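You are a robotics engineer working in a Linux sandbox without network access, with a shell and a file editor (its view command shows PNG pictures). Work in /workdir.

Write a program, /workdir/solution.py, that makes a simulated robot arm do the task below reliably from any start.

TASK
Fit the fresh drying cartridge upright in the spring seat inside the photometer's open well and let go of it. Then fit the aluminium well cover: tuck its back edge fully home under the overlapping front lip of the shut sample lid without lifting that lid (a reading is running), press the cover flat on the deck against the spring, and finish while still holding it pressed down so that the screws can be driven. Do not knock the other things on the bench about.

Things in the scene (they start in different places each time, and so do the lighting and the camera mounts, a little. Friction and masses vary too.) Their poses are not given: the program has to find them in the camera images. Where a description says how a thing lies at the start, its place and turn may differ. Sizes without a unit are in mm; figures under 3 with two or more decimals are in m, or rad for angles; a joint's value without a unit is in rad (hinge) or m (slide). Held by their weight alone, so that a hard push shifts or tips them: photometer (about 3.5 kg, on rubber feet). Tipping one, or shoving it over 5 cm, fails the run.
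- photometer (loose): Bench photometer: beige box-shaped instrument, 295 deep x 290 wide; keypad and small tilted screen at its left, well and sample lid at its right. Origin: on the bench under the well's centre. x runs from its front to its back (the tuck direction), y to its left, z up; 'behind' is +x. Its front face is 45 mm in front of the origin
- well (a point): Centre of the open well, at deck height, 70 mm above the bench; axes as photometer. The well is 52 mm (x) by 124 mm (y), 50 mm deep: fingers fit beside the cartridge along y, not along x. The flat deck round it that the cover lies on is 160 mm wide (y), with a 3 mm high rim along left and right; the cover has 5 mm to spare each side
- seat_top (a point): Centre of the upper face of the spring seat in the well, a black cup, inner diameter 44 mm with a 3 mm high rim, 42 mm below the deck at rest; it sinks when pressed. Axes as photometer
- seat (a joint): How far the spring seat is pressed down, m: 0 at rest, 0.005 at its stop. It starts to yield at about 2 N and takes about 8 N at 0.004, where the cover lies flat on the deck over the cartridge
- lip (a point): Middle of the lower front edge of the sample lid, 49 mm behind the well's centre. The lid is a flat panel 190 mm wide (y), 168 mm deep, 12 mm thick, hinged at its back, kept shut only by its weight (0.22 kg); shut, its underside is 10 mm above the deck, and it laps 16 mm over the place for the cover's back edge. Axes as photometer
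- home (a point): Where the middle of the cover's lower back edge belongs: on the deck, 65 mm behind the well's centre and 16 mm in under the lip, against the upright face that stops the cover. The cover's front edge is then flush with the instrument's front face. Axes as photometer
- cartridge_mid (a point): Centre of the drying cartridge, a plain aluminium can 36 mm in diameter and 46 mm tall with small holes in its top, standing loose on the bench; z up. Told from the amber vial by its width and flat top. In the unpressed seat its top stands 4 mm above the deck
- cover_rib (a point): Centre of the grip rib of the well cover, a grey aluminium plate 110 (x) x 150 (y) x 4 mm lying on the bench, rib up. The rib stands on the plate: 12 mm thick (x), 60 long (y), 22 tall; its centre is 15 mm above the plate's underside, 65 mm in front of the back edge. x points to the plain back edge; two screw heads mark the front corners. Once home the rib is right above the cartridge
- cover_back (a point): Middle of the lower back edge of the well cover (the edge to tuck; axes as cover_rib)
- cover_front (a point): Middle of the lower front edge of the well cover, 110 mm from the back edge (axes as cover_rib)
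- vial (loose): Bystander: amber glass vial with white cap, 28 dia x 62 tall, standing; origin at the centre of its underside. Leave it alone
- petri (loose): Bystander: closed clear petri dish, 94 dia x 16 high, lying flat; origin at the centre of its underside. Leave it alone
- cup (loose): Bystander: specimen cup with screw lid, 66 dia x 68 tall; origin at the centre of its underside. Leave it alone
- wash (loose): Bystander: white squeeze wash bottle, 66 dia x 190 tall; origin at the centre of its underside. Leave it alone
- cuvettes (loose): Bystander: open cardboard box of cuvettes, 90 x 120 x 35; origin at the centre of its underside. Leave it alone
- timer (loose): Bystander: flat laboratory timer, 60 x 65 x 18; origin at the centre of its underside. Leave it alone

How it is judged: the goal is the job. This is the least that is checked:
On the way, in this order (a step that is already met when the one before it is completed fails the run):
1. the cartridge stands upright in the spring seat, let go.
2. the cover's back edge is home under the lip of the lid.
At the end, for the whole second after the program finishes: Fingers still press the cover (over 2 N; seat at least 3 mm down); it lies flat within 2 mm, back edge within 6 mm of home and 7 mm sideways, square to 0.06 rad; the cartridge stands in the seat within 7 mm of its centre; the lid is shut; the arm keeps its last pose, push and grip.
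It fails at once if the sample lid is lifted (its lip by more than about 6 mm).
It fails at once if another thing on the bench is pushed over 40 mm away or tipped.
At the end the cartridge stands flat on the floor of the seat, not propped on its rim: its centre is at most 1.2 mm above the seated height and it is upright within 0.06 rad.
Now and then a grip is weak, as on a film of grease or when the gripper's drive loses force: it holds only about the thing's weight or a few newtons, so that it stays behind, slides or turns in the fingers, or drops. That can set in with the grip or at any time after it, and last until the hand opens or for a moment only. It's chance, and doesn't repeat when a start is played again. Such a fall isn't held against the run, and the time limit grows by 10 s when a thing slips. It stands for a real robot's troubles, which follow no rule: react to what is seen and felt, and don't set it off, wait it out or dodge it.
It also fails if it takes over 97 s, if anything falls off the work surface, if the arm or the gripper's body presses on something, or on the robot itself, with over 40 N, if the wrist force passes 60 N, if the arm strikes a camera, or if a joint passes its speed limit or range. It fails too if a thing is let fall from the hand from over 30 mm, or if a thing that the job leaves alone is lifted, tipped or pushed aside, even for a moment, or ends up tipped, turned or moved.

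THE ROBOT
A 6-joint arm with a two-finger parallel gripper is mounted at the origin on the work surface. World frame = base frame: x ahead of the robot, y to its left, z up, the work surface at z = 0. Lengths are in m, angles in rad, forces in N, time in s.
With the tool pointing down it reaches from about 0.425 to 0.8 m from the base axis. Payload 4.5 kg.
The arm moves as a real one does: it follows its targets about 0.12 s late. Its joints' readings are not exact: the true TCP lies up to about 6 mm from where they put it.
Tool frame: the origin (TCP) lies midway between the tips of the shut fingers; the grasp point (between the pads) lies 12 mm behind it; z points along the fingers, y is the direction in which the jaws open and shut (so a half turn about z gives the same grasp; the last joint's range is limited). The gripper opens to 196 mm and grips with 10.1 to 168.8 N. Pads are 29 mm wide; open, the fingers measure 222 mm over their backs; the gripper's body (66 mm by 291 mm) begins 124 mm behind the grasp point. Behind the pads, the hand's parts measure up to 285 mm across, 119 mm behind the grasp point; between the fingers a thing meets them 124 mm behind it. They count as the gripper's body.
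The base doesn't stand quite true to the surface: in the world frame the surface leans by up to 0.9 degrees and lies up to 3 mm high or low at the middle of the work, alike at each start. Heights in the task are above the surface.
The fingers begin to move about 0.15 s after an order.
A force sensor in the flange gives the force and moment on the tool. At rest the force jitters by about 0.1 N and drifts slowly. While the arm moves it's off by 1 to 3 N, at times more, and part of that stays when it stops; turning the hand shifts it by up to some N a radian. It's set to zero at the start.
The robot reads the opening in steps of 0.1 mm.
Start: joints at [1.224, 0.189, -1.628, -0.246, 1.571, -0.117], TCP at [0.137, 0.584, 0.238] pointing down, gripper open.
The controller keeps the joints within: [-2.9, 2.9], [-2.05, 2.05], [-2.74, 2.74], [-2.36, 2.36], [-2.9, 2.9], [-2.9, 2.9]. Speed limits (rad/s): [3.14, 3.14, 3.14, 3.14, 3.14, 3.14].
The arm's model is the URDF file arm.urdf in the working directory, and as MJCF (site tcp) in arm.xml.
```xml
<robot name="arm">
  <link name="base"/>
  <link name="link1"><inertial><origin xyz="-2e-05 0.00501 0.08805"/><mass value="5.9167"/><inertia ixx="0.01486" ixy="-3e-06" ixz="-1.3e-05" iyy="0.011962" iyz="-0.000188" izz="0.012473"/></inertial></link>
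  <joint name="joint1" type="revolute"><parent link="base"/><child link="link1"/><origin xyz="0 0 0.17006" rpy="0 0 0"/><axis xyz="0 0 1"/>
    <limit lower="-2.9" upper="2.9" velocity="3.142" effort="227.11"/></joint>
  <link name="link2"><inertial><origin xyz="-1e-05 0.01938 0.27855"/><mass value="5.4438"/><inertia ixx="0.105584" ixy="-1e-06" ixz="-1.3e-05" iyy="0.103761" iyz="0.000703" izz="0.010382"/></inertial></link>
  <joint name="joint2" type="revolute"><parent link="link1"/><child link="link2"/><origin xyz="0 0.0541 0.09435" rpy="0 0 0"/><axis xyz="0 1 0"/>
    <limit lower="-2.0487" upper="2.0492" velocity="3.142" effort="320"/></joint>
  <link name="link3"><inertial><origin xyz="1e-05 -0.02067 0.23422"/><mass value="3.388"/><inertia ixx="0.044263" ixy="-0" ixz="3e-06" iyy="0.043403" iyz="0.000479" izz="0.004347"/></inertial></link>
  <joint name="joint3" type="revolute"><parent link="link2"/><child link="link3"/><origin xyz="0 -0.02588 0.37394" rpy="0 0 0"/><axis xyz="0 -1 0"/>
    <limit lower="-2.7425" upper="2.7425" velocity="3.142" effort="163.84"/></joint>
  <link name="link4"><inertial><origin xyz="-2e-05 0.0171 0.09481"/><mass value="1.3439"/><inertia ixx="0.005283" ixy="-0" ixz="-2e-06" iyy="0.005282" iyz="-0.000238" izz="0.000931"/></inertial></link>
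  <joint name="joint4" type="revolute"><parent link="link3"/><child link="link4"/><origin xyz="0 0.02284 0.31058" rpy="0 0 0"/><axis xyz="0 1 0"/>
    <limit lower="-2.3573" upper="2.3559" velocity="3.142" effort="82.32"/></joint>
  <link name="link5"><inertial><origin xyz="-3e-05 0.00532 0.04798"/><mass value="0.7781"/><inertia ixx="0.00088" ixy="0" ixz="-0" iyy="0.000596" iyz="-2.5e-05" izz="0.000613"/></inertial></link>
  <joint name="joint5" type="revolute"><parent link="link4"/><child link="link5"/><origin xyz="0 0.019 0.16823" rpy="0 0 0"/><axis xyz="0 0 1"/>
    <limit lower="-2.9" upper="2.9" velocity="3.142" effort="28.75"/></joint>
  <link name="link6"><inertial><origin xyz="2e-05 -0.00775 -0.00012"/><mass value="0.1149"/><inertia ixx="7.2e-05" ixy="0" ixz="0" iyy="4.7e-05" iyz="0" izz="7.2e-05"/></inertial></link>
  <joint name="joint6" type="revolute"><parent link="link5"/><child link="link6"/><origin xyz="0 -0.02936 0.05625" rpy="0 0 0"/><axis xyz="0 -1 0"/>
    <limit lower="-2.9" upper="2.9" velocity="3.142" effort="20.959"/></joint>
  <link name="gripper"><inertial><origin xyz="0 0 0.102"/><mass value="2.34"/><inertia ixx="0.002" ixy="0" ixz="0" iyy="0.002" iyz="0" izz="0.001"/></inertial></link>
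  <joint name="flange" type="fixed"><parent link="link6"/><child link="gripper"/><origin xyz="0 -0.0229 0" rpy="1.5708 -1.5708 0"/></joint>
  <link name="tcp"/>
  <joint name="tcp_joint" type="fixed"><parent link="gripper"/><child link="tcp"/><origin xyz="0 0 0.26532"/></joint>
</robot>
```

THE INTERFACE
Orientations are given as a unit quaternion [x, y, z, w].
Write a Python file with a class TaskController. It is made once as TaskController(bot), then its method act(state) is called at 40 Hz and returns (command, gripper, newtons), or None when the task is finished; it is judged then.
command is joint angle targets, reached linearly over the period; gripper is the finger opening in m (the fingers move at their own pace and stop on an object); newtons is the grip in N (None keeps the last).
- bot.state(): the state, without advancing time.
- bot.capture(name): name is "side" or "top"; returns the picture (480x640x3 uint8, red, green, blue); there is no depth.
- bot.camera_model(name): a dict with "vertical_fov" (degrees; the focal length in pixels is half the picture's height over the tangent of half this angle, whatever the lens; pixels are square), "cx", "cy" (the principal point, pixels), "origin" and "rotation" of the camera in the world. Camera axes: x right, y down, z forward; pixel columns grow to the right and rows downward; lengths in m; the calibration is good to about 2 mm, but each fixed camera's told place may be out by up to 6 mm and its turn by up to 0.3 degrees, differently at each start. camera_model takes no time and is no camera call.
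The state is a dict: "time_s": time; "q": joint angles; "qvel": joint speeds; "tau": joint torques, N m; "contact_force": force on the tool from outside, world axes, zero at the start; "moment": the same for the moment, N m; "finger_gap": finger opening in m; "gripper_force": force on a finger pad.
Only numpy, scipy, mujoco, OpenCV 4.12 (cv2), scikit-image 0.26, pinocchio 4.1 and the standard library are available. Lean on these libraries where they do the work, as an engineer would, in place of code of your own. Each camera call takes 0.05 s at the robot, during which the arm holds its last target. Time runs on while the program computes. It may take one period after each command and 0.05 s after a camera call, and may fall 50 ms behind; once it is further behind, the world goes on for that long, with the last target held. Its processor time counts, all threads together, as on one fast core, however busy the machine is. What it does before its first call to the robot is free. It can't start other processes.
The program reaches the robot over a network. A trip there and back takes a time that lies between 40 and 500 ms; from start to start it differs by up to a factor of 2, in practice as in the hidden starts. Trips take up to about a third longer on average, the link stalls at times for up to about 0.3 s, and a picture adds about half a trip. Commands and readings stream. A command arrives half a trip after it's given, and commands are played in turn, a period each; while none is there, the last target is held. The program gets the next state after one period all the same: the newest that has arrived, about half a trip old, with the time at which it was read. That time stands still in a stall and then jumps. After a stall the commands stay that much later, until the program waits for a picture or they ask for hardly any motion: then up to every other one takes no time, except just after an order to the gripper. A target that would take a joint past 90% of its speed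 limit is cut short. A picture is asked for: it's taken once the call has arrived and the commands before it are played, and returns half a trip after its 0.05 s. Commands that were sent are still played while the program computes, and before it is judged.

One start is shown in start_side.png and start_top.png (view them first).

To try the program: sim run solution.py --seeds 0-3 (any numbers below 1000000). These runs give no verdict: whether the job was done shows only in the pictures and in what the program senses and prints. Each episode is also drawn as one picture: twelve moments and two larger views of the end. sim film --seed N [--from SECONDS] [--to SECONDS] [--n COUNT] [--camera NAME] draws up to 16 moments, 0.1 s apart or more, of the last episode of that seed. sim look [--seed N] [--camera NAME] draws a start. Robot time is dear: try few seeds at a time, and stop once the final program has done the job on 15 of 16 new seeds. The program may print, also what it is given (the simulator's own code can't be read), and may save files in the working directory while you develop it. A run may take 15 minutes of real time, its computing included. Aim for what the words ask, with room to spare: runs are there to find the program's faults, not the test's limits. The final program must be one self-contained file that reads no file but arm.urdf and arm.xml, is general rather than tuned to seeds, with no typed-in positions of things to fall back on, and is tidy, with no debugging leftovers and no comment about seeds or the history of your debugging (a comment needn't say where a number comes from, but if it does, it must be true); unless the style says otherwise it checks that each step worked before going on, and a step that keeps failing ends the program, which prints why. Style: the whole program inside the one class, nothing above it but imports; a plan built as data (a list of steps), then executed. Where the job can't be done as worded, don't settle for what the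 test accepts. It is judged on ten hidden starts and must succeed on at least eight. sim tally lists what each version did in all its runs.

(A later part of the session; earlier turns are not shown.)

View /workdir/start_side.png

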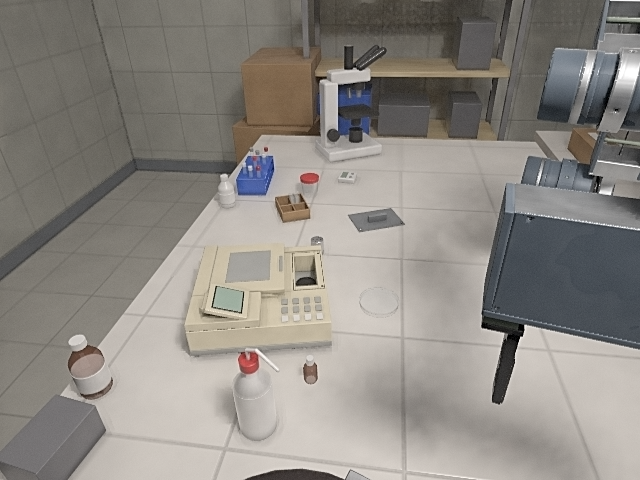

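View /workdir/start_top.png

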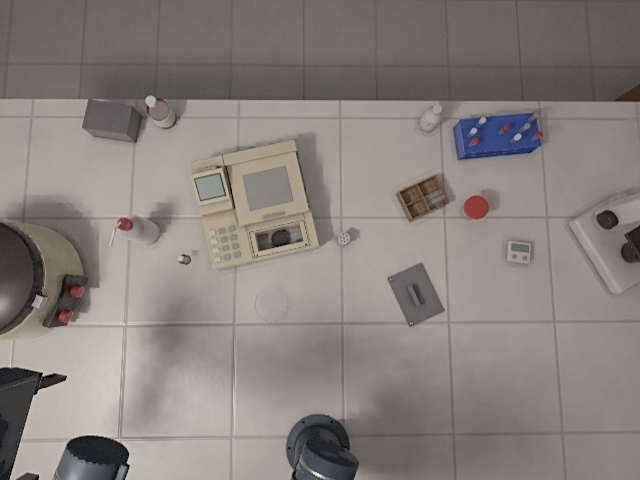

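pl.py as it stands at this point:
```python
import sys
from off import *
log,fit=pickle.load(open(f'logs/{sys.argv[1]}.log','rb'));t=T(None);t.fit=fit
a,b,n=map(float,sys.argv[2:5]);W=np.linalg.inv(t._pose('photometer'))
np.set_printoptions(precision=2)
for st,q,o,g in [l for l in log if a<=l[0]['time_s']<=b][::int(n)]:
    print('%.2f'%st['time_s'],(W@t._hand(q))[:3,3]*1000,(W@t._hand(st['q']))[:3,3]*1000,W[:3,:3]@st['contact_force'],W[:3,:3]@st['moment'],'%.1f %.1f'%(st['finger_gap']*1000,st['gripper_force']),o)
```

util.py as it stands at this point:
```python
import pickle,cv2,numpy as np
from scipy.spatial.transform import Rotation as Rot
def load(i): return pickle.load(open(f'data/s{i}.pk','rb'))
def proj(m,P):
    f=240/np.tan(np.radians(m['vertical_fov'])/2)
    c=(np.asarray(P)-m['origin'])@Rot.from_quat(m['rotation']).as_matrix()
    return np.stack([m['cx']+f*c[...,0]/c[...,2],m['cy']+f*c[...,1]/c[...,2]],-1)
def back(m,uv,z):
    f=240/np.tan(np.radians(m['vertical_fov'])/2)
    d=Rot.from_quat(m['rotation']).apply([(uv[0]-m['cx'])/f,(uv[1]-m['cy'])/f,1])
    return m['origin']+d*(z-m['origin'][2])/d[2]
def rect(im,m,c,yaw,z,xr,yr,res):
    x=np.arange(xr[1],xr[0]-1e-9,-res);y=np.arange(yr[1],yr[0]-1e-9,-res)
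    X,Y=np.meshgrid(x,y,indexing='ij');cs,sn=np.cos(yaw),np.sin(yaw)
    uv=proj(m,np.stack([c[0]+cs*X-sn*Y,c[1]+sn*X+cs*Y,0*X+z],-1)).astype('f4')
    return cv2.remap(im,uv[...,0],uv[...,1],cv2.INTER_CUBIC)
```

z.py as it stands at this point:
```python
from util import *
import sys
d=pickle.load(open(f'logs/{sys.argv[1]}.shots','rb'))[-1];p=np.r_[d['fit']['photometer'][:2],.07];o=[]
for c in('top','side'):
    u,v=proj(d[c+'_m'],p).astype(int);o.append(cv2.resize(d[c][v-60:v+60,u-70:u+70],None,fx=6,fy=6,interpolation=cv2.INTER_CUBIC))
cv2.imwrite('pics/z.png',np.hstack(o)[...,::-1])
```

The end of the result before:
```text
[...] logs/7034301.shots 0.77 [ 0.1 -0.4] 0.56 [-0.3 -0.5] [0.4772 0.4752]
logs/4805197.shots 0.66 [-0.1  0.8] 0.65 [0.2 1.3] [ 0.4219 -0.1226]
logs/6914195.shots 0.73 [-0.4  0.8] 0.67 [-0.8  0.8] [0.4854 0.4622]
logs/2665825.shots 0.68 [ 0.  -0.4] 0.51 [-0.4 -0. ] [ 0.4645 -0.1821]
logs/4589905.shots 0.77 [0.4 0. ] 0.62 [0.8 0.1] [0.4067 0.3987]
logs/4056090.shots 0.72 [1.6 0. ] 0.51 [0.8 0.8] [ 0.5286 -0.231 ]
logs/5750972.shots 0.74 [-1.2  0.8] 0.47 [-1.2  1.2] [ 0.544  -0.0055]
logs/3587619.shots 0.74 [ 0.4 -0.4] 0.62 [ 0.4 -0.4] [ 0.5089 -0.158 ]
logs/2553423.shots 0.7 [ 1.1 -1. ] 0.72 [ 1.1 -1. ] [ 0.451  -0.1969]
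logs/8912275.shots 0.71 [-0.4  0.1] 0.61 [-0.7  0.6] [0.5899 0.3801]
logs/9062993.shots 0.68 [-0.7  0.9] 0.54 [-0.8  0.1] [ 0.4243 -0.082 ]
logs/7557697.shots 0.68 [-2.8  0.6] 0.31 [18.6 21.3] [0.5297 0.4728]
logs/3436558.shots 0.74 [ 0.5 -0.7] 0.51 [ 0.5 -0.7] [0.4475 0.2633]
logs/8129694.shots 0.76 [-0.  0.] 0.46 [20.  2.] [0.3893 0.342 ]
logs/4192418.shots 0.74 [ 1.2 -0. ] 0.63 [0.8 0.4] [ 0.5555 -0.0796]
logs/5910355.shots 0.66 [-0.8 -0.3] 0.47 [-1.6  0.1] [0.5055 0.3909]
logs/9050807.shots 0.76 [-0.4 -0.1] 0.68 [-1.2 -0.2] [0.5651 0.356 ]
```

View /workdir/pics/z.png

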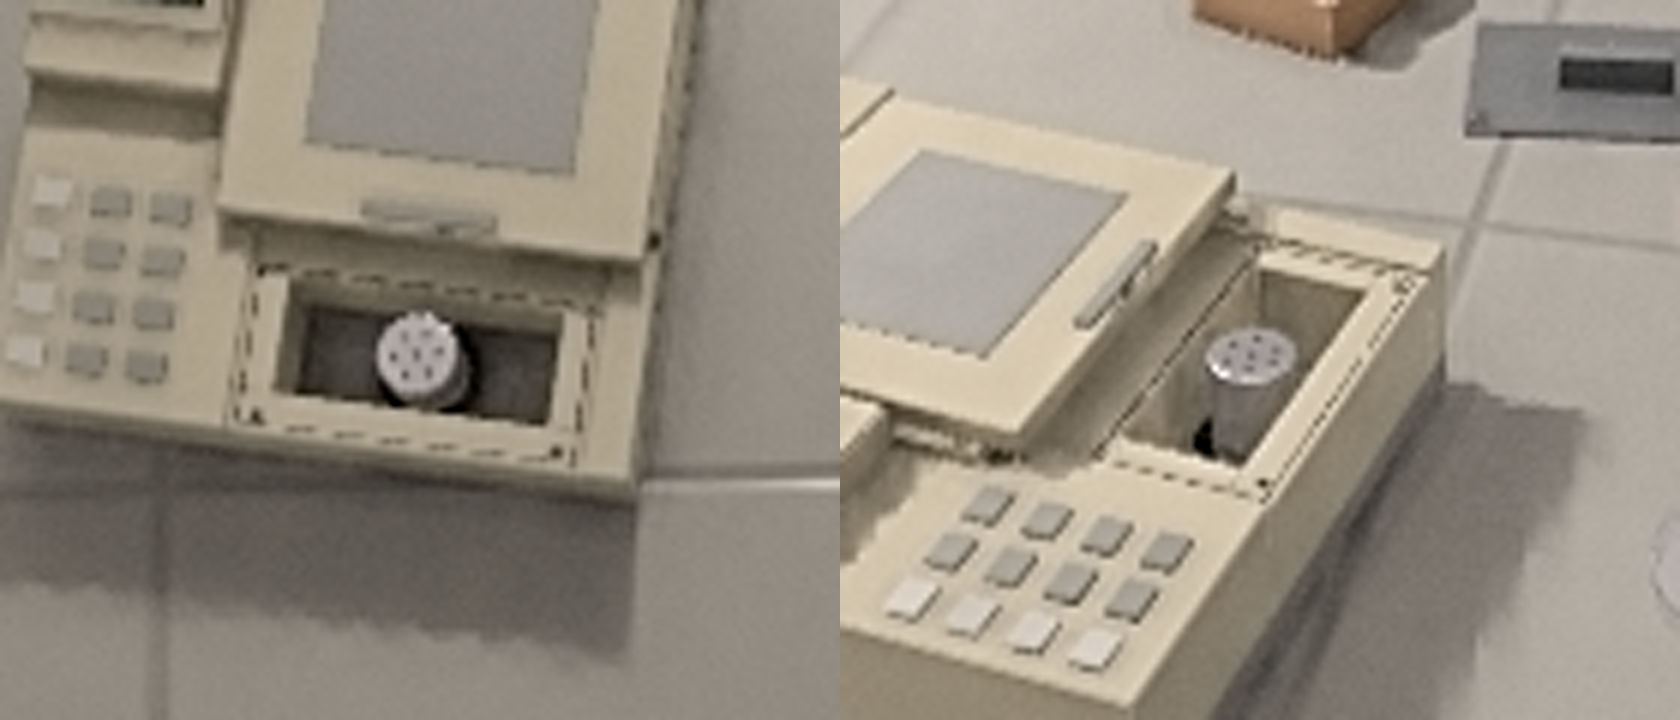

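```bash
cd /workdir; python pl.py 9050807 33.5 43 7 | cut -c1-132
```

```text
33.52 [ -37.12 -355.08    5.87] [ -37.12 -355.09    6.3 ] [-1.57 -1.3   0.7 ] [-0.01  0.01  0.05] 34.0 0.0 0.034
33.65 [ -37.12 -355.08    5.7 ] [ -37.12 -355.09    6.17] [-1.19 -1.23  0.37] [0.   0.01 0.03] 34.0 0.0 0.034
33.83 [ -37.12 -355.08    5.52] [ -37.11 -355.1     6.  ] [-1.24 -0.52  0.55] [-0.02  0.    0.04] 34.0 0.0 0.034
34.02 [ -37.12 -355.08    5.34] [ -37.13 -355.09    5.81] [-1.64 -1.07  0.43] [-0.02  0.01  0.05] 34.0 0.0 0.034
34.20 [ -37.12 -355.08    5.17] [ -37.11 -355.1     5.67] [-1.14 -0.82  0.52] [-0.02 -0.01  0.04] 34.0 0.0 0.034
34.39 [ -37.12 -355.08    4.99] [ -37.12 -355.09    5.44] [-1.68 -0.69  0.41] [-0.03  0.01  0.05] 34.0 0.0 0.034
34.57 [ -37.12 -355.08    4.82] [ -37.12 -355.1     5.24] [-1.35 -1.1   0.28] [-0.02  0.01  0.04] 34.0 0.0 0.034
34.70 [ -37.12 -355.08    4.64] [ -37.12 -355.1     5.12] [-1.51 -0.82  0.75] [-0.01  0.01  0.03] 34.0 0.0 0.034
34.89 [ -37.12 -355.08    4.47] [ -37.12 -355.1     4.94] [-1.07 -0.99  0.75] [-0.01  0.02  0.05] 34.0 0.0 0.034
35.09 [ -37.12 -355.08    4.29] [ -37.12 -355.1     4.75] [-1.34 -0.82  0.63] [-0.02  0.01  0.05] 34.0 0.0 0.034
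35.26 [ -37.12 -355.08    4.12] [ -37.12 -355.1     4.56] [-1.32 -1.05  0.21] [-0.02  0.02  0.04] 34.0 0.0 0.034
35.41 [ -37.12 -355.08    3.94] [ -37.12 -355.1     4.41] [-0.69 -1.12  0.6 ] [-0.02  0.02  0.04] 34.0 0.0 0.034
35.61 [ -37.12 -355.08    3.76] [ -37.12 -355.1     4.21] [-1.12 -0.74  0.95] [-0.    0.    0.04] 34.0 0.0 0.034
35.75 [ -37.12 -355.08    3.59] [ -37.12 -355.1     4.07] [-1.12 -1.32  0.78] [-0.01  0.01  0.04] 34.0 0.0 0.034
35.93 [ -37.12 -355.08    3.41] [ -37.12 -355.1     3.89] [-1.09 -1.13  0.95] [-0.02  0.02  0.05] 34.0 0.0 0.034
36.13 [ -37.12 -355.08    3.24] [ -37.12 -355.11    3.71] [-1.28 -1.16  0.85] [-0.    0.01  0.04] 34.0 0.0 0.034
36.29 [ -37.12 -355.08    3.06] [ -37.04 -355.1     3.66] [-2.04 -1.02  1.93] [0.03 0.22 0.05] 34.0 0.8 0.034
36.44 [ -37.12 -355.08    3.04] [ -36.88 -355.13    3.66] [-2.37 -0.86  4.39] [0.15 0.32 0.04] 34.0 1.8 0.034
36.64 [ -37.12 -355.08    3.04] [ -36.69 -355.2     3.65] [-2.82 -0.97  6.87] [0.28 0.51 0.04] 34.0 3.2 0.034
36.83 [ -37.12 -355.08    3.04] [ -36.58 -355.23    3.65] [-2.84 -0.34  7.31] [0.32 0.55 0.06] 34.0 3.5 0.034
37.02 [ -37.12 -355.08    3.04] [ -36.57 -355.24    3.66] [-3.07 -0.49  7.6 ] [0.31 0.56 0.05] 34.0 3.5 0.034
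37.12 [ -37.12 -355.08    3.76] [ -36.57 -355.24    3.65] [-2.81 -0.5   7.98] [0.31 0.57 0.04] 34.0 3.5 0.034
37.36 [ -37.12 -355.08    3.96] [ -36.57 -355.24    3.66] [-2.82 -0.45  7.89] [0.33 0.57 0.05] 34.0 3.5 0.034
37.53 [ -37.12 -355.08    3.96] [ -36.57 -355.24    3.65] [-2.86 -0.28  7.69] [0.31 0.57 0.06] 34.0 3.5 0.0
37.72 [ -37.12 -355.08    3.96] [ -36.58 -355.23    3.65] [-1.68 -0.56  7.73] [0.21 0.2  0.03] 34.0 3.8 0.0
37.88 [ -37.12 -355.08    3.96] [ -36.64 -355.22    3.65] [ 0.09 -1.51  7.04] [-0.   -0.33 -0.02] 34.0 3.3 0.0
38.06 [ -37.12 -355.08    3.96] [ -36.72 -355.06    3.62] [-1.44 -0.63  8.46] [0.23 0.09 0.04] 11.8 42.4 0.0
38.24 [ -37.12 -355.08    3.96] [ -36.72 -355.06    3.62] [-1.81 -1.3   8.16] [0.26 0.23 0.04] 11.8 41.5 0.0
38.42 [ -37.12 -355.08    5.68] [ -36.72 -355.06    3.62] [-1.92 -1.5   7.86] [0.27 0.22 0.04] 11.8 41.5 0.0
38.58 [ -37.12 -355.08   13.4 ] [ -36.72 -355.06    3.62] [-2.03 -1.14  8.3 ] [0.25 0.23 0.04] 11.8 41.5 0.0
38.74 [ -37.12 -355.08   28.33] [ -36.88 -355.01    3.62] [ 0.12 -1.36  4.16] [ 0.04 -0.24  0.03] 11.9 14.8 0.0
38.94 [ -37.12 -355.08   48.75] [ -38.49 -354.43    6.23] [-0.72 -1.52 -1.71] [0.01 0.02 0.05] 11.9 15.1 0.0
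39.10 [ -37.12 -355.08   71.2 ] [ -37.75 -354.64   16.19] [-0.35 -0.45 -2.96] [-0.   -0.01  0.03] 11.8 40.0 0.0
39.28 [ -37.12 -355.08   91.63] [ -37.23 -354.73   34.18] [-1.89 -1.02 -1.82] [-0.   -0.03  0.05] 11.8 40.0 0.0
39.45 [ -37.12 -355.08  106.56] [ -37.1  -354.67   54.4 ] [-1.13 -1.84 -1.03] [-0.   -0.    0.04] 11.8 40.0 0.0
39.61 [ -37.12 -355.08  114.28] [ -36.98 -354.61   74.52] [-1.67 -1.13 -2.37] [-0.02  0.    0.04] 11.8 40.0 0.0
39.79 [ -37.12 -355.08  116.  ] [ -36.93 -354.64   94.99] [-1.1  -1.38 -1.59] [-0.02 -0.    0.04] 11.8 40.0 0.0
39.99 [ -37.12 -355.08  116.  ] [ -36.98 -354.81  109.73] [-0.91 -1.36 -1.43] [-0.01 -0.    0.04] 11.8 40.0 0.0
40.13 [ -38.22 -351.49  116.04] [ -37.09 -354.96  114.46] [-1.19 -0.78 -1.48] [ 0.   -0.02  0.04] 11.8 40.0 0.0
40.31 [ -47.95 -317.46  116.13] [ -37.23 -355.03  115.73] [-0.92 -0.81 -2.01] [-0.01 -0.02  0.06] 11.8 40.0 0.0
40.51 [ -61.44 -248.05  115.64] [ -37.19 -355.04  116.05] [-1.12 -1.64 -2.62] [-0.09 -0.01  0.03] 11.8 40.0 0.0
40.66 [ -60.4  -161.5   116.01] [ -38.7  -350.62  116.27] [ 0.56 -4.1  -2.36] [-0.37 -0.1   0.02] 11.8 40.0 0.0
40.85 [-42.68 -75.27 116.49] [ -49.06 -312.14  116.22] [-2.14 -4.86 -1.82] [-0.35 -0.03  0.03] 11.8 40.0 0.0
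41.01 [-27.07 -15.8  114.86] [ -59.65 -250.15  115.87] [-0.93 -0.98 -0.42] [-0.19  0.15  0.04] 11.8 40.0 0.0
41.20 [-23.01  -0.04 114.  ] [ -57.32 -156.93  117.1 ] [-1.05 -0.62  1.37] [-0.01  0.17  0.04] 11.8 40.0 0.0
41.39 [-23.   -0.  113.9] [-38.9  -66.19 117.67] [1.37 0.27 1.37] [ 0.29 -0.06  0.04] 11.8 40.0 0.0
41.56 [-23.     0.   108.67] [-26.94 -15.34 115.92] [-0.18  4.47 -1.78] [ 0.46 -0.11  0.03] 11.8 40.0 0.0
41.74 [-23.    -0.   100.06] [-23.5   -0.98 114.63] [-0.21  0.56 -1.95] [ 0.07 -0.01  0.01] 11.8 40.0 0.0
41.92 [-23.  -0.  98.] [-22.77  -0.32 112.8 ] [-0.23 -0.33 -0.51] [-0.02 -0.01  0.  ] 11.8 40.0 0.0
42.08 [-23.  -0.  98.] [-22.73  -0.16 105.28] [ 0.19  0.12 -2.07] [-0.02  0.    0.02] 11.8 40.0 0.0
42.27 [-23.  -0.  98.] [-23.16  -0.15  98.56] [-0.16  0.14 -1.4 ] [-0.02  0.    0.  ] 11.8 40.0 0.0
42.43 [-23.  -0.  98.] [-22.92  -0.    98.13] [ 0.16  0.21 -1.22] [-0.01 -0.01  0.01] 11.8 40.0 0.0
42.61 [-23.    -0.    97.65] [-22.94   0.02  98.12] [ 0.08 -0.08 -0.95] [-0.03  0.01 -0.01] 11.8 40.0 0.0
42.79 [-23.    -0.    96.42] [-22.97   0.01  98.08] [ 0.11  0.24 -1.3 ] [-0.03  0.01 -0.01] 11.8 40.0 0.0
42.95 [-23.   -0.   95.2] [-22.97   0.01  98.06] [ 0.14  0.07 -0.86] [-0.01  0.01  0.01] 11.8 40.0 0.0
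```

```bash
cd /workdir; cat dev.py > injy.py; cat >> injy.py <<'E'
    def _carry_cover(s):
        s.in_hand=s._shift(0,.007,0)@s.in_hand
        yield from super()._carry_cover()
    def _feel_for_cartridge(s,x):
        e=yield from super()._feel_for_cartridge(x)
        s._take_pictures();s.k=getattr(s,'k',0)+1
        if s.k>2:s.MAX_TRIES=1;raise s.StepFailed('stop')
        return e
E
cat dev.py > injx.py; cat >> injx.py <<'E'
    def _let_go(s,o):
        if s.holding and s.grip==15 and not hasattr(s,'once'):
            s.once=1
            h=s._hand(s.target);up=s._shift(0,0,.006)
            yield from s._line(up@h,.02)
            d=s._shift(*(s._pose('photometer')[:3,0]*-.0058))
            yield from s._line(d@up@h,.02)
            yield from s._line(d@s._shift(0,0,.0035)@h,.01)
            yield from s._settle()
        yield from super()._let_go(o)
    def _feel_for_cartridge(s,x):
        e=yield from super()._feel_for_cartridge(x)
        s._take_pictures();s.k=getattr(s,'k',0)+1
        if s.k>2:s.MAX_TRIES=1;raise s.StepFailed('stop')
        return e
E
for p in injy injx; do sim run $p.py --seeds 205 | grep -v -e ': done' -e sight; done
```

```text
seed 205: ran (59.28 s, 2.18 s of it while the program computed)
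  peaks (forces smoothed over 0.04 s; joint_speed as a share of its limit): {'wrist_N': 12.06, 'joint_speed': 0.7}
  printed:
    log 8912687
       closing at [567.92 357.03  51.08]
       spring top 50.64 push 7.75 [-0.06  0.39  0.06]
       closing at [ 543.14 -209.37    7.21]
       spring top 84.56 push 12.29 [-0.08  1.31  0.27]
     44.8 s  gauge cover: the cover met something 6.6 mm too high
       spring top 83.71 push 8.85 [-0.38  0.85  0.04]
     48.3 s  secure cover: the cover does not lie flat on the cartridge
     51.8 s  locate cover: the cover was not found lying flat
     54.2 s  locate cover: the cover was not found lying flat
     56.3 s  locate cover: the cover was not found lying flat
    Giving up: 'locate cover' failed 3 times (the cover was not found lying flat).
seed 205 drawn, picture: /workdir/pics/film_52_205.png
1 run
seed 205: ran (84.87 s, 1.8 s of it while the program computed)
  peaks (forces smoothed over 0.04 s; joint_speed as a share of its limit): {'wrist_N': 11.06, 'joint_speed': 0.71}
  printed:
    log 4197818
       closing at [567.97 356.93  46.77]
       spring top 46.12 push 0.0 [ 0.04 -0.04  0.04]
     26.3 s  the seat was not felt where expected; checking the cartridge's height
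       spring top 79.61 push 5.11 [0.19 0.1  0.07]
     30.2 s  seat cartridge: the cartridge does not stand flat in the seat
       closing at [633.69 136.71  93.72]
       spring top 49.46 push 7.12 [-0.11  0.47  0.06]
       closing at [ 543.49 -209.8     7.32]
       spring top 80.73 push 4.63 [-0.2  -0.03 -0.01]
     71.3 s  gauge cover: the cover met something 2.7 mm too high
       spring top 80.32 push 5.73 [ 0.   -0.17  0.01]
       closing at [611.95 139.47  77.44]
       spring top 81.25 push 6.14 [ 0.06 -0.5  -0.  ]
     82.3 s  gauge cover: stop
    Giving up: 'gauge cover' failed 1 times (stop).
seed 205 drawn, picture: /workdir/pics/film_53_205.png
1 run
```

```bash
cd /workdir; python pl.py 8912687 22 24.6 4 | cut -c1-132;python pl.py 8912687 42.3 48.5 6 | cut -c1-132; cat > z.py <<'E'
from util import *
import sys
rows=[]
for a in sys.argv[1:]:
    f,k=a.split(':');d=pickle.load(open(f'logs/{f}.shots','rb'))[int(k)];p=np.r_[d['fit']['photometer'][:2],.07];o=[]
    for c in('top','side'):
        u,v=proj(d[c+'_m'],p).astype(int);o.append(cv2.resize(d[c][v-35:v+35,u-55:u+55],None,fx=7,fy=7,interpolation=cv2.INTER_CUBIC))
    rows.append(np.hstack(o))
cv2.imwrite('pics/z.png',np.vstack(rows)[...,::-1])
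E
python z.py 8912687:3 8912687:4 4197818:4
```

View /workdir/pics/z.png

```text
22.00 [-0.33  0.64 47.82] [-0.31  0.63 52.35] [-1.72 -1.24 -0.86] [-0.01 -0.01  0.06] 35.4 15.0 0.0
22.15 [-0.33  0.64 47.12] [-0.31  0.63 51.3 ] [-0.98 -1.79 -0.14] [-0.01 -0.02  0.05] 35.4 15.0 0.0
22.25 [-0.33  0.64 46.42] [-0.31  0.63 50.6 ] [-1.12 -1.22 -0.18] [-0.   -0.02  0.04] 35.4 15.0 0.0
22.35 [-0.33  0.64 45.72] [-0.32  0.63 49.9 ] [-1.72 -0.84 -0.15] [-0.   -0.02  0.05] 35.4 15.0 0.0
22.45 [-0.33  0.64 45.02] [-0.32  0.63 49.2 ] [-1.28 -1.08 -0.38] [ 0.   -0.02  0.05] 35.4 15.0 0.0
22.54 [-0.34  0.64 44.32] [-0.32  0.63 48.56] [-1.63 -1.12 -0.09] [-0.02 -0.02  0.06] 35.4 15.0 0.0
22.60 [-0.34  0.64 43.62] [-0.26  0.64 48.22] [-1.9  -0.96  1.68] [-0.05  0.12  0.04] 35.4 15.0 0.0
22.69 [-0.34  0.64 43.27] [ 0.01  0.71 47.9 ] [-2.01 -0.79  2.62] [-0.03  0.13  0.06] 35.4 15.0 0.0
22.83 [-0.34  0.64 43.27] [ 0.02  0.7  46.94] [-2.5  -0.68  3.51] [-0.02  0.22  0.07] 35.4 15.0 0.0
22.94 [-0.34  0.64 43.27] [ 0.03  0.7  46.2 ] [-2.44 -1.14  4.85] [-0.04  0.31  0.05] 35.4 15.0 0.0
23.03 [-0.34  0.64 43.27] [ 0.03  0.71 45.56] [-1.9  -1.57  5.78] [-0.18  0.32  0.05] 35.4 15.0 0.0
23.11 [-0.34  0.64 43.27] [ 0.06  0.72 45.08] [-2.53 -1.15  6.64] [-0.13  0.32  0.05] 35.4 15.0 0.0
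23.22 [-0.34  0.64 43.27] [ 0.21  0.77 44.5 ] [-2.41 -1.29  7.55] [-0.12  0.38  0.06] 35.4 15.0 0.0
23.22 [-0.34  0.64 43.27] [ 0.21  0.77 44.5 ] [-2.41 -1.29  7.55] [-0.12  0.38  0.06] 35.4 15.0 0.0
23.43 [-0.34  0.64 44.21] [ 0.34  0.82 44.12] [-2.62 -1.39  7.81] [-0.13  0.41  0.06] 35.4 15.0 0.0
23.55 [-0.33  0.64 46.79] [ 0.34  0.81 44.11] [-2.85 -1.75  7.8 ] [-0.14  0.42  0.06] 35.4 15.0 0.0
23.65 [-0.33  0.64 47.73] [ 0.34  0.82 44.1 ] [-2.79 -1.41  7.93] [-0.13  0.42  0.05] 35.4 15.0 0.0
23.73 [-0.33  0.64 47.73] [ 0.34  0.82 44.11] [-2.8  -1.82  8.21] [-0.12  0.43  0.06] 35.4 15.0 0.054
23.85 [-0.33  0.64 47.73] [ 0.35  0.82 44.11] [-2.96 -1.82  7.95] [-0.12  0.43  0.06] 35.4 15.0 0.054
23.95 [-0.33  0.64 47.73] [ 0.03  0.76 44.69] [ 0.25 -0.65  6.86] [ 0.16 -0.37  0.03] 35.4 15.0 0.054
24.02 [-0.33  0.64 47.73] [-0.12  0.73 45.74] [-0.78 -0.35  5.47] [ 0.15 -0.31  0.03] 35.4 15.0 0.054
24.12 [-0.33  0.64 47.73] [-0.46  0.65 46.42] [-0.73 -0.38  3.81] [ 0.12 -0.27  0.04] 35.4 15.0 0.054
24.23 [-0.33  0.64 47.73] [-1.16  0.46 46.06] [-1.33 -1.35 -0.24] [-0.02 -0.01  0.05] 47.3 0.0 0.054
24.34 [-0.32  0.64 49.53] [-1.09  0.49 46.45] [-1.05 -1.48 -0.27] [-0.02 -0.03  0.05] 53.5 0.0 0.054
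24.44 [-0.3   0.65 57.8 ] [-0.92  0.54 46.85] [-1.39 -0.96 -0.36] [-0.01 -0.03  0.04] 53.9 0.0 0.054
24.53 [-0.27  0.65 70.06] [-0.69  0.6  47.21] [-1.34 -0.7  -0.33] [-0.01 -0.03  0.06] 54.0 0.0 0.054
42.31 [-23.     7.    79.17] [-22.86   7.03  81.08] [0.54 0.1  0.4 ] [-0.1  -0.14  0.  ] 11.8 43.5 0.0
42.45 [-23.     7.    78.57] [-22.85   7.03  80.64] [ 0.4  -0.33  1.47] [-0.11 -0.12 -0.  ] 11.8 43.4 0.0
42.60 [-23.     7.    78.36] [-22.83   7.03  80.07] [-0.25 -0.88  2.23] [-0.16 -0.07  0.  ] 11.8 43.4 0.0
42.76 [-23.     7.    78.36] [-22.62   7.08  79.78] [-2.74 -1.75  6.77] [-0.27  0.6   0.11] 11.8 45.6 0.0
42.90 [-23.     7.    78.36] [-22.37   7.16  79.61] [-4.17 -2.57  9.99] [-0.28  1.07  0.22] 11.8 47.3 0.0
43.05 [-23.     7.    78.36] [-22.24   7.19  79.56] [-4.71 -2.66 11.06] [-0.27  1.26  0.26] 11.8 47.8 0.0
44.23 [-23.     7.    78.36] [-22.24   7.19  79.56] [-4.79 -2.74 11.02] [-0.29  1.28  0.26] 11.8 47.8 0.034
44.32 [-23.     7.    78.36] [-22.24   7.19  79.56] [-4.71 -3.02 11.22] [-0.29  1.29  0.24] 11.8 47.8 0.034
44.53 [-23.     7.    78.36] [-22.24   7.19  79.56] [-4.92 -3.19 10.83] [-0.29  1.28  0.25] 11.8 47.8 0.034
44.67 [-23.     7.    78.36] [-22.24   7.2   79.55] [-2.17 -0.56  7.34] [0.05 0.62 0.02] 12.1 4.9 0.034
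44.80 [-23.     7.    78.39] [-22.55   7.22  79.08] [-2.89 -0.46  7.31] [0.06 0.65 0.14] 29.7 6.2 0.034
44.98 [-22.7    7.    81.51] [-22.56   7.25  79.08] [-2.83 -0.4   7.29] [0.05 0.69 0.13] 33.9 6.2 0.034
45.12 [-22.54   7.    83.18] [-22.56   7.25  79.07] [-2.73 -0.19  7.59] [0.03 0.72 0.13] 33.9 6.2 0.034
45.25 [-22.54   7.    83.18] [-22.56   7.25  79.07] [-3.06 -0.47  6.74] [0.04 0.73 0.12] 33.9 6.1 0.034
45.41 [-22.54   7.    83.18] [-22.97   7.14  80.08] [0.56 0.5  1.99] [ 0.19 -0.18  0.02] 34.0 1.0 0.034
45.58 [-22.54   7.    83.18] [-23.32   7.06  81.69] [0.02 0.18 0.53] [-0.   -0.05  0.01] 34.0 0.0 0.034
45.69 [-22.54   7.    83.18] [-23.06   7.14  82.31] [ 0.37  0.04 -0.14] [-0.   -0.03  0.01] 34.0 0.0 0.034
45.88 [-22.54   7.    83.18] [-22.8    7.22  82.88] [ 0.    0.18 -0.13] [-0.02 -0.05  0.01] 34.0 0.0 0.034
46.03 [-22.54   7.    83.18] [-22.68   7.17  83.06] [ 0.05  0.08 -0.17] [ 0.   -0.02 -0.  ] 34.0 0.0 0.034
46.17 [-22.54   7.    83.18] [-22.6    7.07  83.13] [-0.03 -0.01 -0.01] [-0.02 -0.04  0.  ] 34.0 0.0 0.034
46.31 [-22.54   7.    82.27] [-22.56   7.01  83.15] [-0.05 -0.41 -0.15] [-0.01 -0.04 -0.01] 34.0 0.0 0.034
46.43 [-22.54   7.    81.18] [-22.54   6.99  83.17] [ 0.14  0.   -0.31] [-0.03 -0.03 -0.  ] 34.0 0.0 0.034
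46.62 [-22.54   7.    81.  ] [-22.54   6.98  83.17] [ 0.21  0.1  -0.24] [-0.   -0.03 -0.  ] 34.0 0.0 0.034
46.73 [-22.54   7.    81.  ] [-22.53   6.98  83.18] [-0.15 -0.1  -0.13] [-0.03 -0.03 -0.  ] 34.0 0.0 0.034
46.93 [-22.54   7.    81.  ] [-21.88   7.16  83.18] [-0.16 -0.29  0.4 ] [ 0.   -0.03  0.01] 34.0 0.0 0.034
47.08 [-22.54   7.    80.39] [-22.29   7.03  81.73] [ 0.41 -0.    0.21] [-0.01 -0.03  0.01] 34.0 0.0 0.034
47.23 [-22.54   7.    79.78] [-22.42   6.99  81.26] [0.08 0.25 0.28] [-0.01 -0.04  0.01] 34.0 0.0 0.034
47.33 [-22.54   7.    79.17] [-22.45   6.98  81.15] [0.2  0.05 0.39] [-0.   -0.04  0.01] 34.0 0.0 0.034
47.52 [-22.54   7.    78.57] [-22.46   6.97  80.59] [ 0.06 -0.29  1.  ] [-0.03 -0.04 -0.  ] 34.0 0.2 0.034
47.67 [-22.54   7.    77.96] [-22.4    6.97  80.1 ] [-0.37 -0.31  1.88] [-0.19  0.12 -0.01] 34.0 1.0 0.034
47.82 [-22.54   7.    77.96] [-22.26   7.    79.68] [-0.87 -1.27  3.73] [-0.28  0.22 -0.01] 34.0 1.8 0.034
47.96 [-22.54   7.    77.96] [-22.18   7.01  79.2 ] [-0.99 -1.03  5.53] [-0.37  0.26 -0.01] 34.0 2.6 0.034
48.11 [-22.54   7.    77.96] [-22.07   7.03  78.76] [-2.97 -1.65  8.58] [-0.57  0.74  0.01] 34.0 4.2 0.034
48.26 [-22.54   7.    77.96] [-21.98   7.06  78.75] [-3.04 -1.52  8.9 ] [-0.49  0.75  0.04] 34.0 4.2 0.034
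```

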